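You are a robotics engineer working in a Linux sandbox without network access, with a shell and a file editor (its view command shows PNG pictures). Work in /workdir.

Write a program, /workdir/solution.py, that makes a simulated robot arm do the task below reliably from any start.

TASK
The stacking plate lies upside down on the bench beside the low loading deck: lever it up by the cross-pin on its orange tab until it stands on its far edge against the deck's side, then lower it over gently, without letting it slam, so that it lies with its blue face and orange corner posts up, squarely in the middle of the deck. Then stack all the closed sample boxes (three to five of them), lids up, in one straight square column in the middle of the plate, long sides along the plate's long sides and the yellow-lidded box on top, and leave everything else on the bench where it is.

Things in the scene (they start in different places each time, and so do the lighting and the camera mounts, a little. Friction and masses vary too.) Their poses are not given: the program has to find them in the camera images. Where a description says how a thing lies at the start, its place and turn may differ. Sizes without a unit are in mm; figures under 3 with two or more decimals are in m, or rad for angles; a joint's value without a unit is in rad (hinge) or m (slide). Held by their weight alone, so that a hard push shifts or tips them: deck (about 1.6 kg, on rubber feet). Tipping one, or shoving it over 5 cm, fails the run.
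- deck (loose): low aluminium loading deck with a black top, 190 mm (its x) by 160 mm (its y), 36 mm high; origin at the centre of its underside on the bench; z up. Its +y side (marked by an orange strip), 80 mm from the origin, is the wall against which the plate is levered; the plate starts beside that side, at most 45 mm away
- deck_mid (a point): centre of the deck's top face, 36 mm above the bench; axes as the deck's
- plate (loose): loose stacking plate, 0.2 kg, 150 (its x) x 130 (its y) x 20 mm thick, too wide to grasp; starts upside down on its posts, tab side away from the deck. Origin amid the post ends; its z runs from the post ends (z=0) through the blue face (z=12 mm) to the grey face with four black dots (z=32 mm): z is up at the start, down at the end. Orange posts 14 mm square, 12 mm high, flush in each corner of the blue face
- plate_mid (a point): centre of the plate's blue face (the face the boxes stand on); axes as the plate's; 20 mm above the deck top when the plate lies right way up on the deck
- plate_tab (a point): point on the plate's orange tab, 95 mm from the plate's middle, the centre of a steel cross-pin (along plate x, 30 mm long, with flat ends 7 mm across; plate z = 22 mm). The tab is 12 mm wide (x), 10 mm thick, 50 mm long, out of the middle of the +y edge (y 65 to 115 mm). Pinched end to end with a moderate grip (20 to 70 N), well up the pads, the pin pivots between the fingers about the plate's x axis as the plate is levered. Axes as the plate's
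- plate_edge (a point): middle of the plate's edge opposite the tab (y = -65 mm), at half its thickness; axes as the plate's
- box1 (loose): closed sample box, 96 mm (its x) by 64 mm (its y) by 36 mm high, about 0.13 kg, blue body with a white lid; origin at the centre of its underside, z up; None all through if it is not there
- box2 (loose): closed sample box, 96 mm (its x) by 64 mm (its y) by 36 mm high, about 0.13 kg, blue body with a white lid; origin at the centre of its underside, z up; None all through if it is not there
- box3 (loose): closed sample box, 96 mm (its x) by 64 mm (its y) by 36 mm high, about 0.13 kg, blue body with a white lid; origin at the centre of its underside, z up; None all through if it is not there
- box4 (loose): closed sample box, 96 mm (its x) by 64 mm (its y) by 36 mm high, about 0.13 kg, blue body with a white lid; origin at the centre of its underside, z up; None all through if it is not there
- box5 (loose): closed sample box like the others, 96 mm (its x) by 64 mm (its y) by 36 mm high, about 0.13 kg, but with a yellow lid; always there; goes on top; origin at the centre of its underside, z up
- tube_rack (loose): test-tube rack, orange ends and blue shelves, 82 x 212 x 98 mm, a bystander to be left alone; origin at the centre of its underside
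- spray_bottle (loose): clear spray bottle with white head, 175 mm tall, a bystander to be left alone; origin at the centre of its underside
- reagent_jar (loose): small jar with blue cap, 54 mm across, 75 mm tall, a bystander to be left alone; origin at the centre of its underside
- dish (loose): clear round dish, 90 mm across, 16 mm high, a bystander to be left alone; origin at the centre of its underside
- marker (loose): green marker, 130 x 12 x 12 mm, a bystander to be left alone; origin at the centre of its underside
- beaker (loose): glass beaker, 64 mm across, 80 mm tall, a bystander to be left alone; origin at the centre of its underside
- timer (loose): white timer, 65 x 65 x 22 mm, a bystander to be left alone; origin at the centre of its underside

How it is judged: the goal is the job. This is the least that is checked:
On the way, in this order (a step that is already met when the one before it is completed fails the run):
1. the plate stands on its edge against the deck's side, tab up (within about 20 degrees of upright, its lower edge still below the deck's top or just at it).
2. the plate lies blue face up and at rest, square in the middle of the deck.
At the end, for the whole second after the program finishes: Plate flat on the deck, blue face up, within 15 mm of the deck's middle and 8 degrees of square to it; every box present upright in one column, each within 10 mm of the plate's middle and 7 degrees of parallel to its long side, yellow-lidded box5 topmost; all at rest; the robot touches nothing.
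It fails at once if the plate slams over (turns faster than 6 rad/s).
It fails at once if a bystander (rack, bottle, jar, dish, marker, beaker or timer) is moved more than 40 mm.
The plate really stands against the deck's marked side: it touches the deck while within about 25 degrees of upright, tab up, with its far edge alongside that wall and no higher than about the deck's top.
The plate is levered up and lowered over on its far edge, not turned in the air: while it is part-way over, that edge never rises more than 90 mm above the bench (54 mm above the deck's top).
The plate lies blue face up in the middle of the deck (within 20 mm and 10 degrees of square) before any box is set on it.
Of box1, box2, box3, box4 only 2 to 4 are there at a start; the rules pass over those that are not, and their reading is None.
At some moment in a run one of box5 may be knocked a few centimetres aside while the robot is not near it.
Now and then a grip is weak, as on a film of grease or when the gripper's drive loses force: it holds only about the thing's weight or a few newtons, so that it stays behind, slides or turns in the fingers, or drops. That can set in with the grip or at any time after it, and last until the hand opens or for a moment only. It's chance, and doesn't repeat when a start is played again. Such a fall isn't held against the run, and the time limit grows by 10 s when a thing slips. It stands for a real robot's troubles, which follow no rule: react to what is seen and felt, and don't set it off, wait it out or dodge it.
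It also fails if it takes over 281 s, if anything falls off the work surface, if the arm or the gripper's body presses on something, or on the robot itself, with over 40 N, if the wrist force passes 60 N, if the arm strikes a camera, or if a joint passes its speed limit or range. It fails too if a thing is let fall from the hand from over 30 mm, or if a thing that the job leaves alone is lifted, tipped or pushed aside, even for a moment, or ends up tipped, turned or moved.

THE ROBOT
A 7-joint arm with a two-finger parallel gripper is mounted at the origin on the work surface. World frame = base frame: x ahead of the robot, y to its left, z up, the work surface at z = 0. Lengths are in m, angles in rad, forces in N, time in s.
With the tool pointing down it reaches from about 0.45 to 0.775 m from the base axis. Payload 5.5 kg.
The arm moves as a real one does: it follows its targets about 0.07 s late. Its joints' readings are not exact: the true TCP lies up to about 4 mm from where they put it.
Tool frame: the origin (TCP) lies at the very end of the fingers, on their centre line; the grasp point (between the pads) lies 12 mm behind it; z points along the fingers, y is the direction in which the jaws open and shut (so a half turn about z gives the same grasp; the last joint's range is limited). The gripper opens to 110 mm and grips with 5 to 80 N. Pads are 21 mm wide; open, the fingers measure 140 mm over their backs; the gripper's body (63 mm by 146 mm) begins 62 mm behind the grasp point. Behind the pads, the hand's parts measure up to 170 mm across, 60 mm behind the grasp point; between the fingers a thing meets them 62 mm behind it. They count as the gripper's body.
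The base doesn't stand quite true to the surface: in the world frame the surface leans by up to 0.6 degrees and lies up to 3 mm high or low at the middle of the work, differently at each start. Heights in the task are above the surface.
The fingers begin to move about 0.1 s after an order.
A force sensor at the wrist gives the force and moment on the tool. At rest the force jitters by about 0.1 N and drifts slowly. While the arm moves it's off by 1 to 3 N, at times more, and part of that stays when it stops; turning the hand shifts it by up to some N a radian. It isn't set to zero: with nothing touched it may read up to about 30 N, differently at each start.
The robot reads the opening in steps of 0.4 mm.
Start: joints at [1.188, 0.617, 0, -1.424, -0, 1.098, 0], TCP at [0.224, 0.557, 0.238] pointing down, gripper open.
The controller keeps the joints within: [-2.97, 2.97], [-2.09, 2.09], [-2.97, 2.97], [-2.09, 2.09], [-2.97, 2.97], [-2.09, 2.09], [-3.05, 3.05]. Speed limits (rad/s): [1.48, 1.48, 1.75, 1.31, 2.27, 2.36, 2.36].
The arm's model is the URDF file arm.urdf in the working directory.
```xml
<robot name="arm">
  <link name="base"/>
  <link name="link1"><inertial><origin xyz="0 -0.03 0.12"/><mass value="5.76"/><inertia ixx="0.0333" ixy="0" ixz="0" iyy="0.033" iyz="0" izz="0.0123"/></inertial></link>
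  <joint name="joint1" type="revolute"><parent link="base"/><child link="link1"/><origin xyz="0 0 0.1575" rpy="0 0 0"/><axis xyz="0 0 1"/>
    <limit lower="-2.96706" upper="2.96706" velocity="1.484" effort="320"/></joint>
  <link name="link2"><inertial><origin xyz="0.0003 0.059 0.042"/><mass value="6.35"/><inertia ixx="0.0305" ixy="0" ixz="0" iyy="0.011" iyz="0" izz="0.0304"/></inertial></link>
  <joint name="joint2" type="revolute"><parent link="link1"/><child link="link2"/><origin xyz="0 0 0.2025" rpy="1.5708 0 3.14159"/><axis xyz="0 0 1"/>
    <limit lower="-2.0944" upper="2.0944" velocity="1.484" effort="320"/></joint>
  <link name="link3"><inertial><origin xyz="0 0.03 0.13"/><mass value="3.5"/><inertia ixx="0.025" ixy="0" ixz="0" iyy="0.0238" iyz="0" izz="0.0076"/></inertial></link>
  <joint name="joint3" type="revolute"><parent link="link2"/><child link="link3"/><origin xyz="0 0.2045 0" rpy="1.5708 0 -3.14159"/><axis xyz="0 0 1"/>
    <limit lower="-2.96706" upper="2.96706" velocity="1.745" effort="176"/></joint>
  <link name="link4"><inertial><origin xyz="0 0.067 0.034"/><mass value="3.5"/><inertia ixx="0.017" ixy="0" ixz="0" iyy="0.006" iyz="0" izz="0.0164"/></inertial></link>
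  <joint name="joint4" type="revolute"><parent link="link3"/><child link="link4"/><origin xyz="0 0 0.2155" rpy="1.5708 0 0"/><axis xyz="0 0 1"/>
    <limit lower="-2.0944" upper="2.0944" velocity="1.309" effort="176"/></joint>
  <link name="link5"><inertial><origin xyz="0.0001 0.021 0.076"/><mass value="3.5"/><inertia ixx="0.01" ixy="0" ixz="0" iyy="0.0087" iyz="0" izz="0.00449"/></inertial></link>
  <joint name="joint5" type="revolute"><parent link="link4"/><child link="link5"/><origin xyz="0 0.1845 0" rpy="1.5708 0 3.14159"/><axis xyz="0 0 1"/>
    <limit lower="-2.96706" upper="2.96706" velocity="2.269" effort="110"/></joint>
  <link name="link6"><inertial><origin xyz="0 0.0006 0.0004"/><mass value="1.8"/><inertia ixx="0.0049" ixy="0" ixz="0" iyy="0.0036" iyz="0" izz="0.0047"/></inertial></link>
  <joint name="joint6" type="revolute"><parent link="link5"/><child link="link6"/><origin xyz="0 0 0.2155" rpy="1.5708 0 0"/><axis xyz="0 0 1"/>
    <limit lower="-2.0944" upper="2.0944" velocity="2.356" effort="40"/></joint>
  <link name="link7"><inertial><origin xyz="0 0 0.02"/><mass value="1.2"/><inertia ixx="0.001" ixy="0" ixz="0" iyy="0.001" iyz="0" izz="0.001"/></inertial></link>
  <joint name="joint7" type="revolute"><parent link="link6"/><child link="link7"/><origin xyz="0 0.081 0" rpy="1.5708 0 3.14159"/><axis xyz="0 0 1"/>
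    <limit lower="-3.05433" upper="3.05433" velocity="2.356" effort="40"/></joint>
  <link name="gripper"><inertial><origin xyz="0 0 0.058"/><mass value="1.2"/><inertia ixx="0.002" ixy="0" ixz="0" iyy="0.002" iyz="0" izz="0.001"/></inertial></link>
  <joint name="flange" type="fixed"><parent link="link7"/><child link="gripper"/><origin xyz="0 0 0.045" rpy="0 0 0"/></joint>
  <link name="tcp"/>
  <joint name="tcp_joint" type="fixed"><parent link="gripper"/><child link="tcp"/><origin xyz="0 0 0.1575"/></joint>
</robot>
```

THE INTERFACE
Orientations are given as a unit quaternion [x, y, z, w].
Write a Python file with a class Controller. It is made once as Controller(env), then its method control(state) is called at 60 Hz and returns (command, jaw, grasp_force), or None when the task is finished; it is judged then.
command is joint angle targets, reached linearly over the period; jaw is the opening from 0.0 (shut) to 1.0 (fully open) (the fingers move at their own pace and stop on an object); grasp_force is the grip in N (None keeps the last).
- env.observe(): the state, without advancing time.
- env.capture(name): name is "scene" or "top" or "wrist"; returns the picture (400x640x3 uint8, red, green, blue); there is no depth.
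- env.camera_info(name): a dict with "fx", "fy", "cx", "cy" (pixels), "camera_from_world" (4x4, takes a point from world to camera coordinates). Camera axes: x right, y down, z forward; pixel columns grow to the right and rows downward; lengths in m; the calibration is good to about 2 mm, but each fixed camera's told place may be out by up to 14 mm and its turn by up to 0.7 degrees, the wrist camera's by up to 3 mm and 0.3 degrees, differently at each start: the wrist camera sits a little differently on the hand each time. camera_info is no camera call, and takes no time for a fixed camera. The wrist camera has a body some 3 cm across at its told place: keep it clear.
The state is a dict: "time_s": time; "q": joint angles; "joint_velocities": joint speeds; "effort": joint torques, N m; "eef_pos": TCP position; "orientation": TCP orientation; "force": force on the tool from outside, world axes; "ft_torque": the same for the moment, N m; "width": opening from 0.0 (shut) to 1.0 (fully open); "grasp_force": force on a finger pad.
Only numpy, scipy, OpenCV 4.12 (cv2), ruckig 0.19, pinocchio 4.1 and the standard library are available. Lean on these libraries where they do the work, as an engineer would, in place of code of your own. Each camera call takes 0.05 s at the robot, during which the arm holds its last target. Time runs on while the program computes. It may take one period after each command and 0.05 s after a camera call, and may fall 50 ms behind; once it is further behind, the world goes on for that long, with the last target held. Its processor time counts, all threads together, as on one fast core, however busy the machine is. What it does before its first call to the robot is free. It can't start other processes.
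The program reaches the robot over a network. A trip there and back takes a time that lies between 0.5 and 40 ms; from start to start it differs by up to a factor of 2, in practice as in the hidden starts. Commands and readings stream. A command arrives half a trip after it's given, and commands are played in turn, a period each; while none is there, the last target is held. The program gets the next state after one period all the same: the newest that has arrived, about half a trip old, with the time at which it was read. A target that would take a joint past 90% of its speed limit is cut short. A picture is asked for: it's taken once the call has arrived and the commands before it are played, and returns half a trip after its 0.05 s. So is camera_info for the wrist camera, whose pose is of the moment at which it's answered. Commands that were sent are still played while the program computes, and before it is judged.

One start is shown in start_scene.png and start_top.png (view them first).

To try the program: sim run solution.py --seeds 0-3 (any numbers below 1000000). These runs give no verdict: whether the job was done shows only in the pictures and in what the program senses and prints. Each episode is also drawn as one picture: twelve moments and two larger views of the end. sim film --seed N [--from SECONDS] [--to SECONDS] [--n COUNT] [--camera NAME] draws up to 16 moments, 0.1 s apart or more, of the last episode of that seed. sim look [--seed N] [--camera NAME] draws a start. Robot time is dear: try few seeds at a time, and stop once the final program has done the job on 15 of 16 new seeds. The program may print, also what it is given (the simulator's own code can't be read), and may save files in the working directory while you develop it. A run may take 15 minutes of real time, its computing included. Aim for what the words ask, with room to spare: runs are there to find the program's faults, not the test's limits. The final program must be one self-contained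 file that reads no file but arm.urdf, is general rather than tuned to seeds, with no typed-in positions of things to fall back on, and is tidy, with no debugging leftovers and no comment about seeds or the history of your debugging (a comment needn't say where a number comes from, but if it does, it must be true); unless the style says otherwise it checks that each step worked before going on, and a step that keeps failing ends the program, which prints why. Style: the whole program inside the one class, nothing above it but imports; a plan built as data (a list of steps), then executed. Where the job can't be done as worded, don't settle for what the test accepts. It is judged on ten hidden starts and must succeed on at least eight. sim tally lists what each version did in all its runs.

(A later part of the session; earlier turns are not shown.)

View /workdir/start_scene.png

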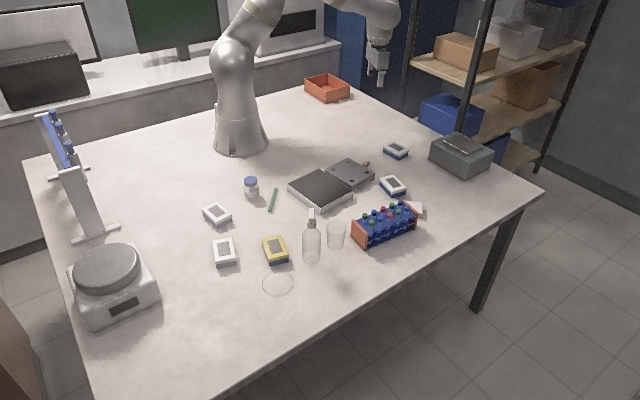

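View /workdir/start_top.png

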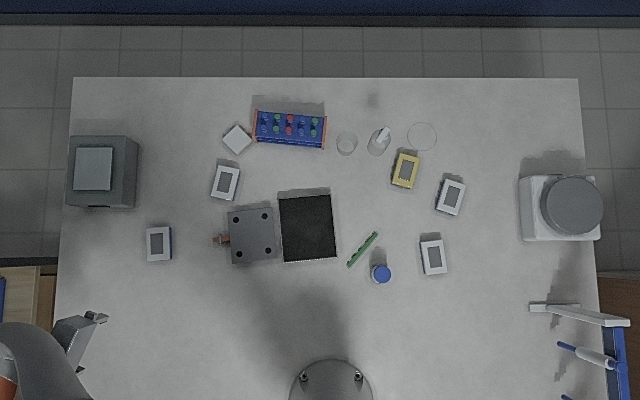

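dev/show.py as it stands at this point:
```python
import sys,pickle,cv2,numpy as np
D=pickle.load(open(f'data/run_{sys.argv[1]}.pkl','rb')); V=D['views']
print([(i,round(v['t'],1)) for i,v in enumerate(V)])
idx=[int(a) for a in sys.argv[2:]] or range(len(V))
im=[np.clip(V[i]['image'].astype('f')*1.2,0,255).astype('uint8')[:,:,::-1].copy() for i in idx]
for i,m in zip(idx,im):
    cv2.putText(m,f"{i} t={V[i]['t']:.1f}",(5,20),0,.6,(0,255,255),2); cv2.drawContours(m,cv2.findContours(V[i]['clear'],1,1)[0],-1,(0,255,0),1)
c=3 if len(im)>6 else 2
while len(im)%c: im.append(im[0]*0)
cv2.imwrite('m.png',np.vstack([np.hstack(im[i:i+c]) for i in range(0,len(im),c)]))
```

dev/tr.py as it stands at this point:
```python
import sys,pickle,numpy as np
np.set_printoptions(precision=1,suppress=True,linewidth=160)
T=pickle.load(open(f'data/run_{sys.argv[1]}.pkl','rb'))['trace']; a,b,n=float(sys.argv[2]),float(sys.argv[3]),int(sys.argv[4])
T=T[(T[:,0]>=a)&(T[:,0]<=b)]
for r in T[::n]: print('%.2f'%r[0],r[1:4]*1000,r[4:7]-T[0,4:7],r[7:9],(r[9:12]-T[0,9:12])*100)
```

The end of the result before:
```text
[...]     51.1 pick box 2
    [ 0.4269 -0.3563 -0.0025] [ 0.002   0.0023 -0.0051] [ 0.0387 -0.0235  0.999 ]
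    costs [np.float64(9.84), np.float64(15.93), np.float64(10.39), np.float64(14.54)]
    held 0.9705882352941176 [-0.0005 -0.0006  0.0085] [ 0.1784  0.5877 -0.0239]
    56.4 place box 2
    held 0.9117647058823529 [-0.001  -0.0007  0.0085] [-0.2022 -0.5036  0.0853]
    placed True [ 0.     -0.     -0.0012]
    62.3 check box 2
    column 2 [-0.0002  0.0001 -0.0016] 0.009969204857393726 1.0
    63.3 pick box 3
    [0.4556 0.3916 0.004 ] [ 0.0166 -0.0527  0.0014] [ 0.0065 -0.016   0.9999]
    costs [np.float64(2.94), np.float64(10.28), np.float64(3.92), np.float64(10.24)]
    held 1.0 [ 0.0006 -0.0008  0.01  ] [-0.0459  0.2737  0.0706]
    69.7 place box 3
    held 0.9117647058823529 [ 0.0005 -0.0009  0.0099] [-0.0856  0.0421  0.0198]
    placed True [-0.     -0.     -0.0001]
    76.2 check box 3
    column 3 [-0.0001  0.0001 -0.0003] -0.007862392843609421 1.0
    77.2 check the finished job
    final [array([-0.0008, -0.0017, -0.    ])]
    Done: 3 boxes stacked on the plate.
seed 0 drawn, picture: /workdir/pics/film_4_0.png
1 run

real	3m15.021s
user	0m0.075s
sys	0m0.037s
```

View /workdir/pics/film_4_0.png

```bash
cd /workdir; sim film --seed 0 --from 15 --to 33 --n 16 --camera scene; python dev/show.py 9871 7 8 9 10 11 12 13 14 15; python dev/tr.py 9871 23 33 12
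```

View /workdir/m.png

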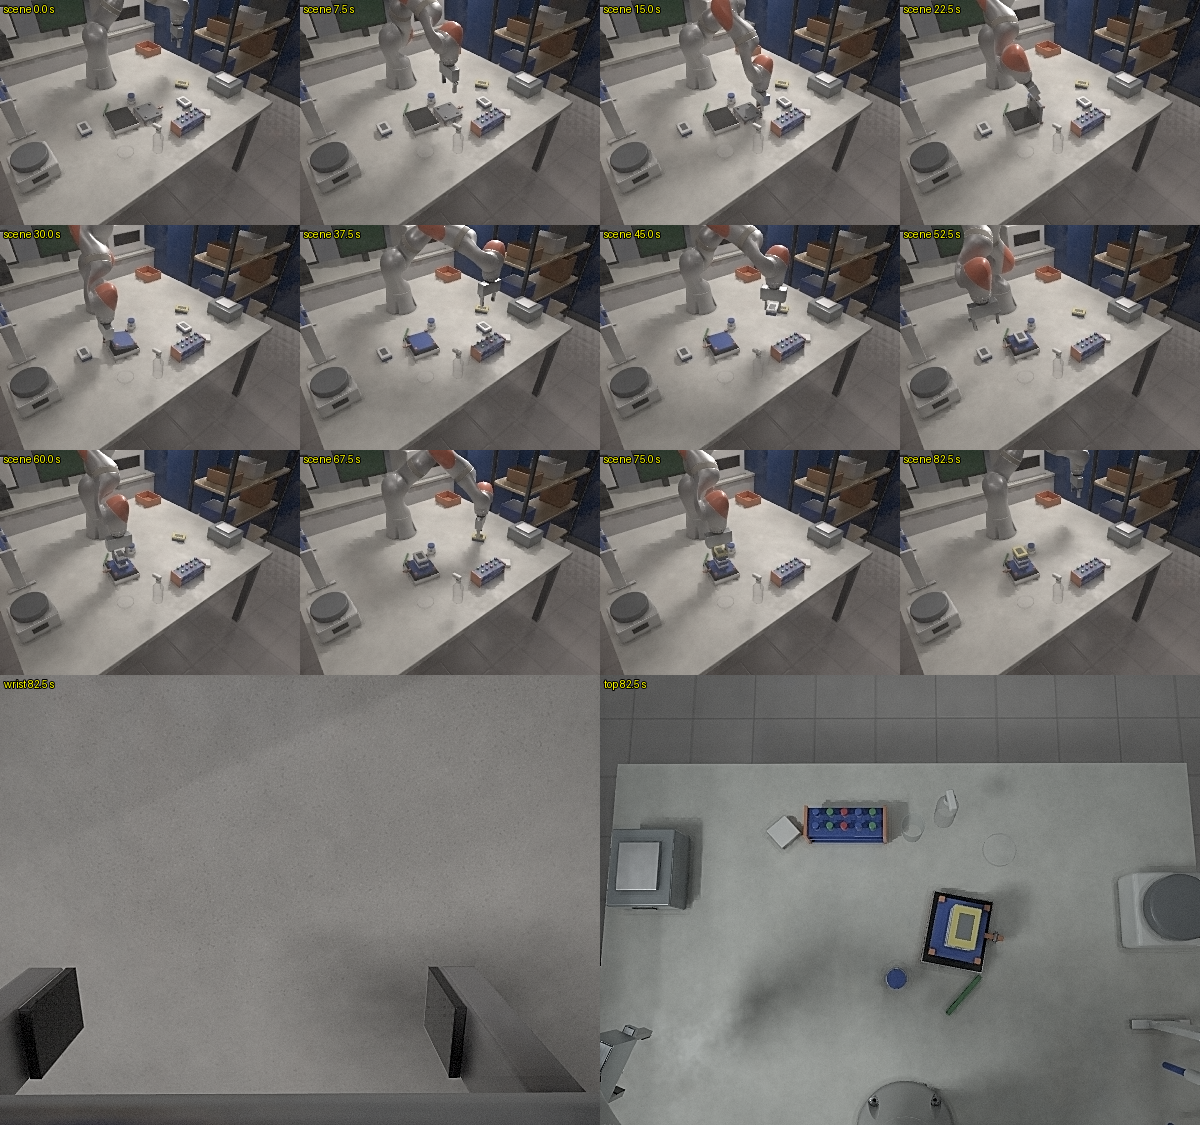

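```text
picture: /workdir/pics/part_0_0.png
[(0, 0.0), (1, 3.7), (2, 5.4), (3, 7.1), (4, 8.3), (5, 18.5), (6, 23.8), (7, 25.9), (8, 35.1), (9, 37.1), (10, 43.0), (11, 47.8), (12, 51.1), (13, 52.9), (14, 56.4), (15, 59.8), (16, 63.3), (17, 65.8), (18, 69.7), (19, 73.9), (20, 77.2), (21, 80.2)]
23.01 [516.2 -46.1 148.4] [0. 0. 0.] [29. 22.] [0. 0. 0.]
23.21 [516.1 -46.4 148.4] [ 0.7  0.2 -0.8] [29. 22.] [-5.5 -2.5 -2.1]
23.41 [516.1 -46.3 148.4] [ 0.7  0.1 -0.8] [29. 22.] [-6.5 -2.6 -2.7]
23.61 [516.1 -46.4 148.4] [ 0.7  0.2 -0.8] [29. 22.] [-6.4 -2.6 -2.7]
23.87 [516.1 -46.3 148.4] [ 0.6  0.2 -0.8] [29. 22.] [-6.9 -2.3 -2.4]
24.07 [516.  -46.7 148.6] [ 0.6  1.1 -4.5] [29. 22.] [-29.   -5.4  -2.9]
24.27 [515.7 -48.5 149.8] [ 1.6  0.7 -4.7] [29. 22.] [-40.9 -18.2  -6. ]
24.47 [515.4 -50.1 150.9] [ 1.   0.5 -4.7] [29. 22.] [-39.3 -19.   -6.4]
24.67 [515.4 -50.4 151. ] [ 1.2  0.9 -4.8] [29. 22.] [-37.2 -20.8  -7.3]
24.87 [515.4 -50.3 151. ] [ 1.3  0.8 -4.7] [29. 22.] [-35.2 -21.4  -7. ]
25.07 [515.4 -50.3 150.4] [ 1.4  0.9 -4.6] [29. 22.] [-34.3 -18.6  -6.3]
25.27 [515.3 -50.3 149.3] [ 1.3  0.5 -4.7] [29. 22.] [-34.2 -17.2  -5.7]
25.47 [515.4 -50.3 148.7] [ 1.3  0.8 -3.4] [29. 22.] [-23.1 -12.2  -6.8]
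25.67 [515.4 -50.3 148.8] [ 1.3  0.7 -3.7] [29. 22.] [-26.  -11.4  -6. ]
25.87 [515.4 -50.3 148.8] [ 1.1  0.8 -3.7] [29. 22.] [-25.9 -10.8  -5.3]
26.12 [515.2 -50.6 149. ] [ 1.3  0.7 -4.9] [29. 22.] [-37.  -13.8  -4.9]
26.32 [514.5 -55.3 151.1] [ 1.3  0.7 -5.5] [29. 22.] [-35.5 -20.3  -6.3]
26.52 [512.4 -65.7 154.4] [ 1.1  1.6 -4.9] [29. 22.] [-26.7 -20.6  -1.7]
26.72 [510.3 -77.3 157. ] [ 0.7  0.6 -4.6] [29. 22.] [-18.  -21.6   0.4]
26.92 [508.1 -88.9 158.5] [ 1.2  1.5 -4.7] [29. 22.] [ -7.  -24.4   0.8]
27.12 [ 505.8 -100.7  159. ] [ 2.2  1.4 -4.7] [29. 22.] [  2.1 -25.5   1.2]
27.32 [ 503.6 -112.5  158.6] [ 1.9  1.4 -4.6] [29. 22.] [ 12.3 -27.8   0.7]
27.52 [ 501.4 -124.2  157.2] [ 2.   1.6 -3.3] [29. 22.] [ 20.3 -28.8   1.5]
27.72 [ 499.2 -135.8  155. ] [ 1.   1.3 -4. ] [29. 22.] [ 28.2 -31.1   1.6]
27.92 [ 497.  -147.1  151.8] [ 2.  -0.2 -3.9] [29. 22.] [ 34.7 -31.8   2.6]
28.12 [ 494.9 -158.3  147.8] [ 1.1  1.2 -3.6] [29. 22.] [ 49.9 -32.4   2.9]
28.32 [ 492.9 -168.9  142.8] [ 0.7  1.5 -3.1] [29. 22.] [ 55.5 -34.2   2.9]
28.52 [ 491.  -178.9  136.4] [ 0.1 -0.9 -2.9] [29. 22.] [ 50.6 -29.    1.4]
28.72 [ 489.1 -188.6  129.6] [ 1.3  1.  -2.6] [29. 22.] [ 57.1 -32.7   3.3]
28.92 [ 487.3 -198.   122.4] [ 1.2  0.1 -2.5] [29. 22.] [ 60.9 -35.3   4.9]
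29.12 [ 485.5 -207.2  114.8] [ 2.1  0.3 -1.8] [29. 22.] [ 65.6 -36.6   5.5]
29.32 [ 484.2 -214.4  105.3] [-0.  -1.9 -0.3] [29. 22.] [ 47.8 -30.4   6.8]
29.52 [ 483.  -220.4   94.9] [-0.3 -0.2 -1.4] [29. 22.] [ 44.  -26.3   7. ]
29.72 [ 482.  -225.5   84.2] [ 0.4 -1.7 -1.9] [29. 22.] [ 50.8 -30.2   6.4]
29.92 [ 481.1 -229.9   73. ] [ 1.  -1.1 -1.9] [29. 22.] [ 56.3 -33.    7.6]
30.12 [ 480.4 -233.5   61.6] [ 0.2 -2.4  0.1] [29. 22.] [ 63.3 -35.2   6.9]
30.32 [ 479.8 -236.2   50. ] [ 0.9 -1.8 -1.2] [29. 22.] [ 71.2 -39.1   7.6]
30.52 [ 479.4 -237.7   40.6] [ 0.8 -1.8 -1.4] [29. 22.] [ 79.2 -41.1   8. ]
30.72 [ 479.4 -238.1   37.7] [ 0.4 -1.2 -1.3] [29. 22.] [ 85.4 -40.    7.4]
30.92 [ 479.4 -238.1   37.7] [ 0.7 -1.1 -1. ] [29. 22.] [ 92.8 -39.2   6.9]
31.12 [ 479.4 -238.1   37.5] [ 0.6 -1.3 -1.2] [29. 22.] [ 89.6 -37.4   7. ]
31.32 [ 479.4 -238.1   36.8] [ 1.  -1.6 -1.1] [29. 22.] [ 81.6 -39.9   7.7]
31.52 [ 479.4 -238.2   35.6] [ 0.6 -1.6 -0.9] [29. 22.] [ 81.2 -40.1   8.3]
31.72 [ 479.4 -238.2   34.4] [ 0.6 -1.4 -1.2] [29. 22.] [ 82.1 -39.9   8.2]
31.92 [ 479.4 -238.2   33.2] [-0.4 -1.1  4.7] [29. 22.] [ 71.7 -16.    4.7]
32.12 [ 479.4 -238.2   33.3] [ 1.1 -0.6 -1.2] [30.5  0. ] [ 88.8 -44.8   7.6]
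32.32 [ 479.4 -238.2   33.2] [ 1.1 -0.6 -1.1] [46.5  0. ] [ 90.  -42.8   7.6]
32.52 [ 479.4 -238.2   33.3] [ 1.  -0.5 -1.3] [46.9  0. ] [ 90.4 -43.5   7.9]
32.72 [ 479.1 -238.1   45.1] [ 2.1 -0.7 -3.1] [46.9  0. ] [ 93.2 -43.3   7.5]
32.92 [ 479.3 -238.2   99.3] [ 1.9 -0.4 -3.2] [46.9  0. ] [ 91.  -43.5   7.7]
```

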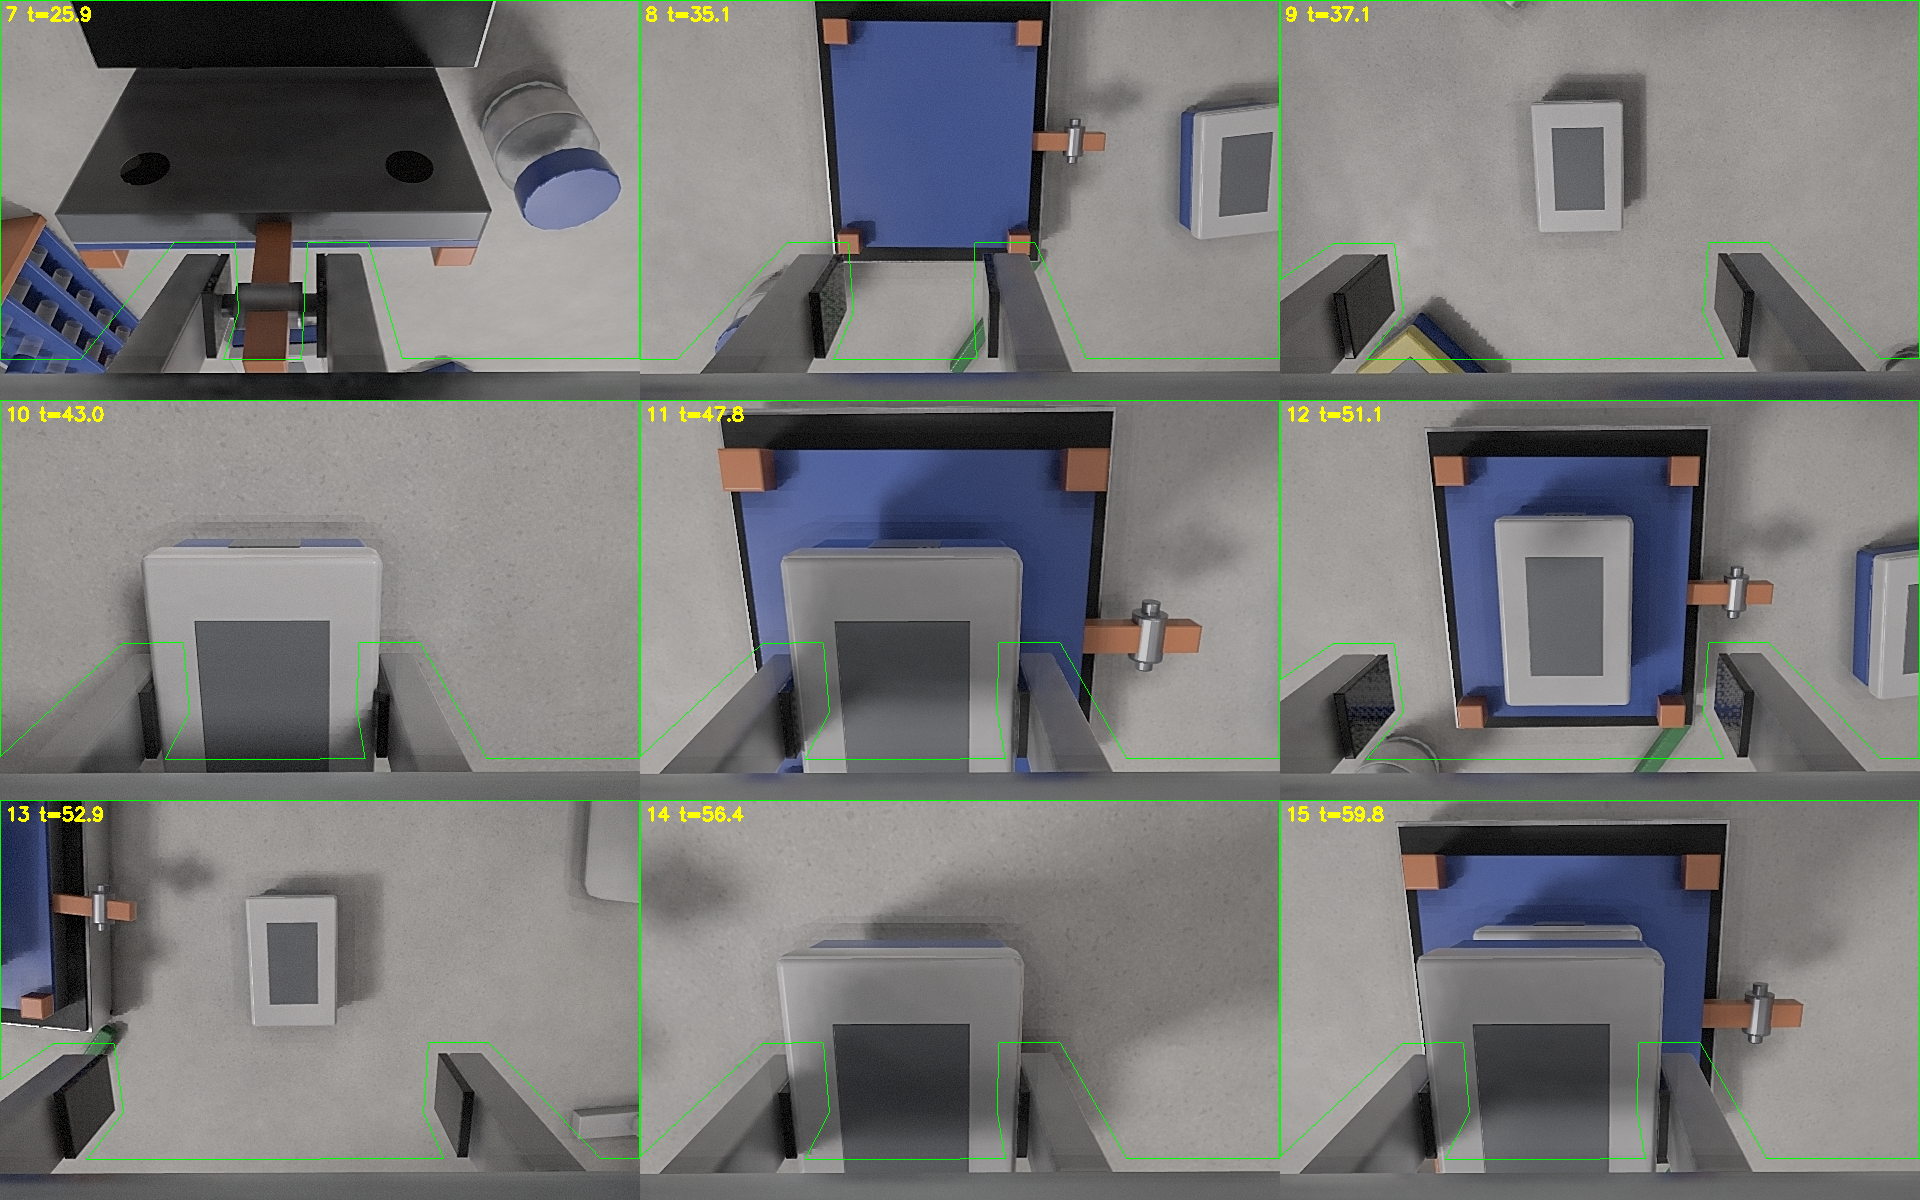

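View /workdir/pics/part_0_0.png

```bash
cd /workdir; python -c "
import cv2,numpy as np
out=[]
for f in ['start_top.png','pics/look_2.png','pics/look_3.png']:
    im=cv2.imread(f).astype('f'); im*=128/np.percentile(im,75)
    g=cv2.GaussianBlur(im.mean(2),(0,0),1.0); e=np.hypot(*np.gradient(g))
    c=(slice(80,330),slice(120,500))
    out.append(np.hstack([im[c].clip(0,255)*1.3,cv2.cvtColor((np.clip((e-1.5)/4,0,1)*255).astype('f'),8)[c]]))
cv2.imwrite('m.png',cv2.resize(np.vstack(out),None,fx=2,fy=2))"
```

View /workdir/m.png

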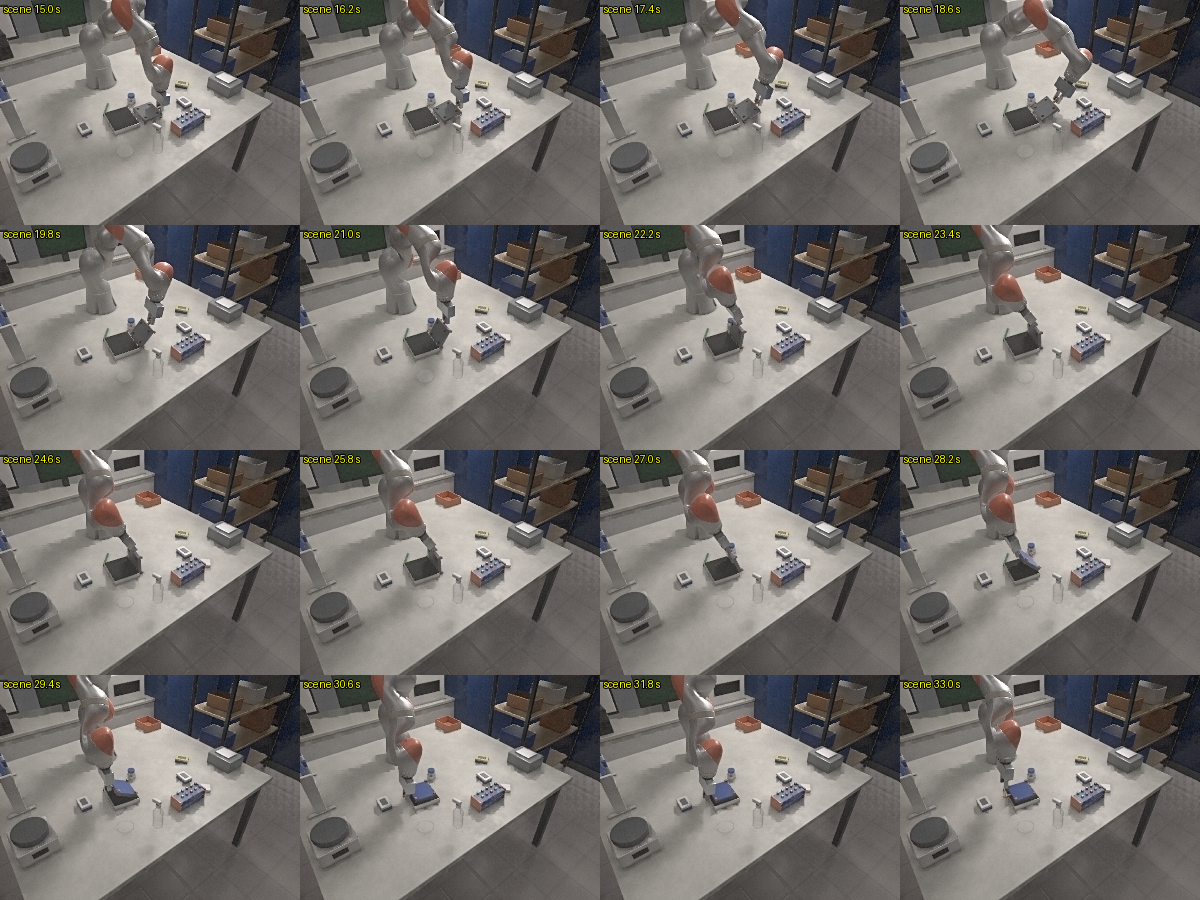

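```text
[ WARN:0@0.359] global loadsave.cpp:1063 imwrite_ Unsupported depth image for selected encoder is fallbacked to CV_8U.
```

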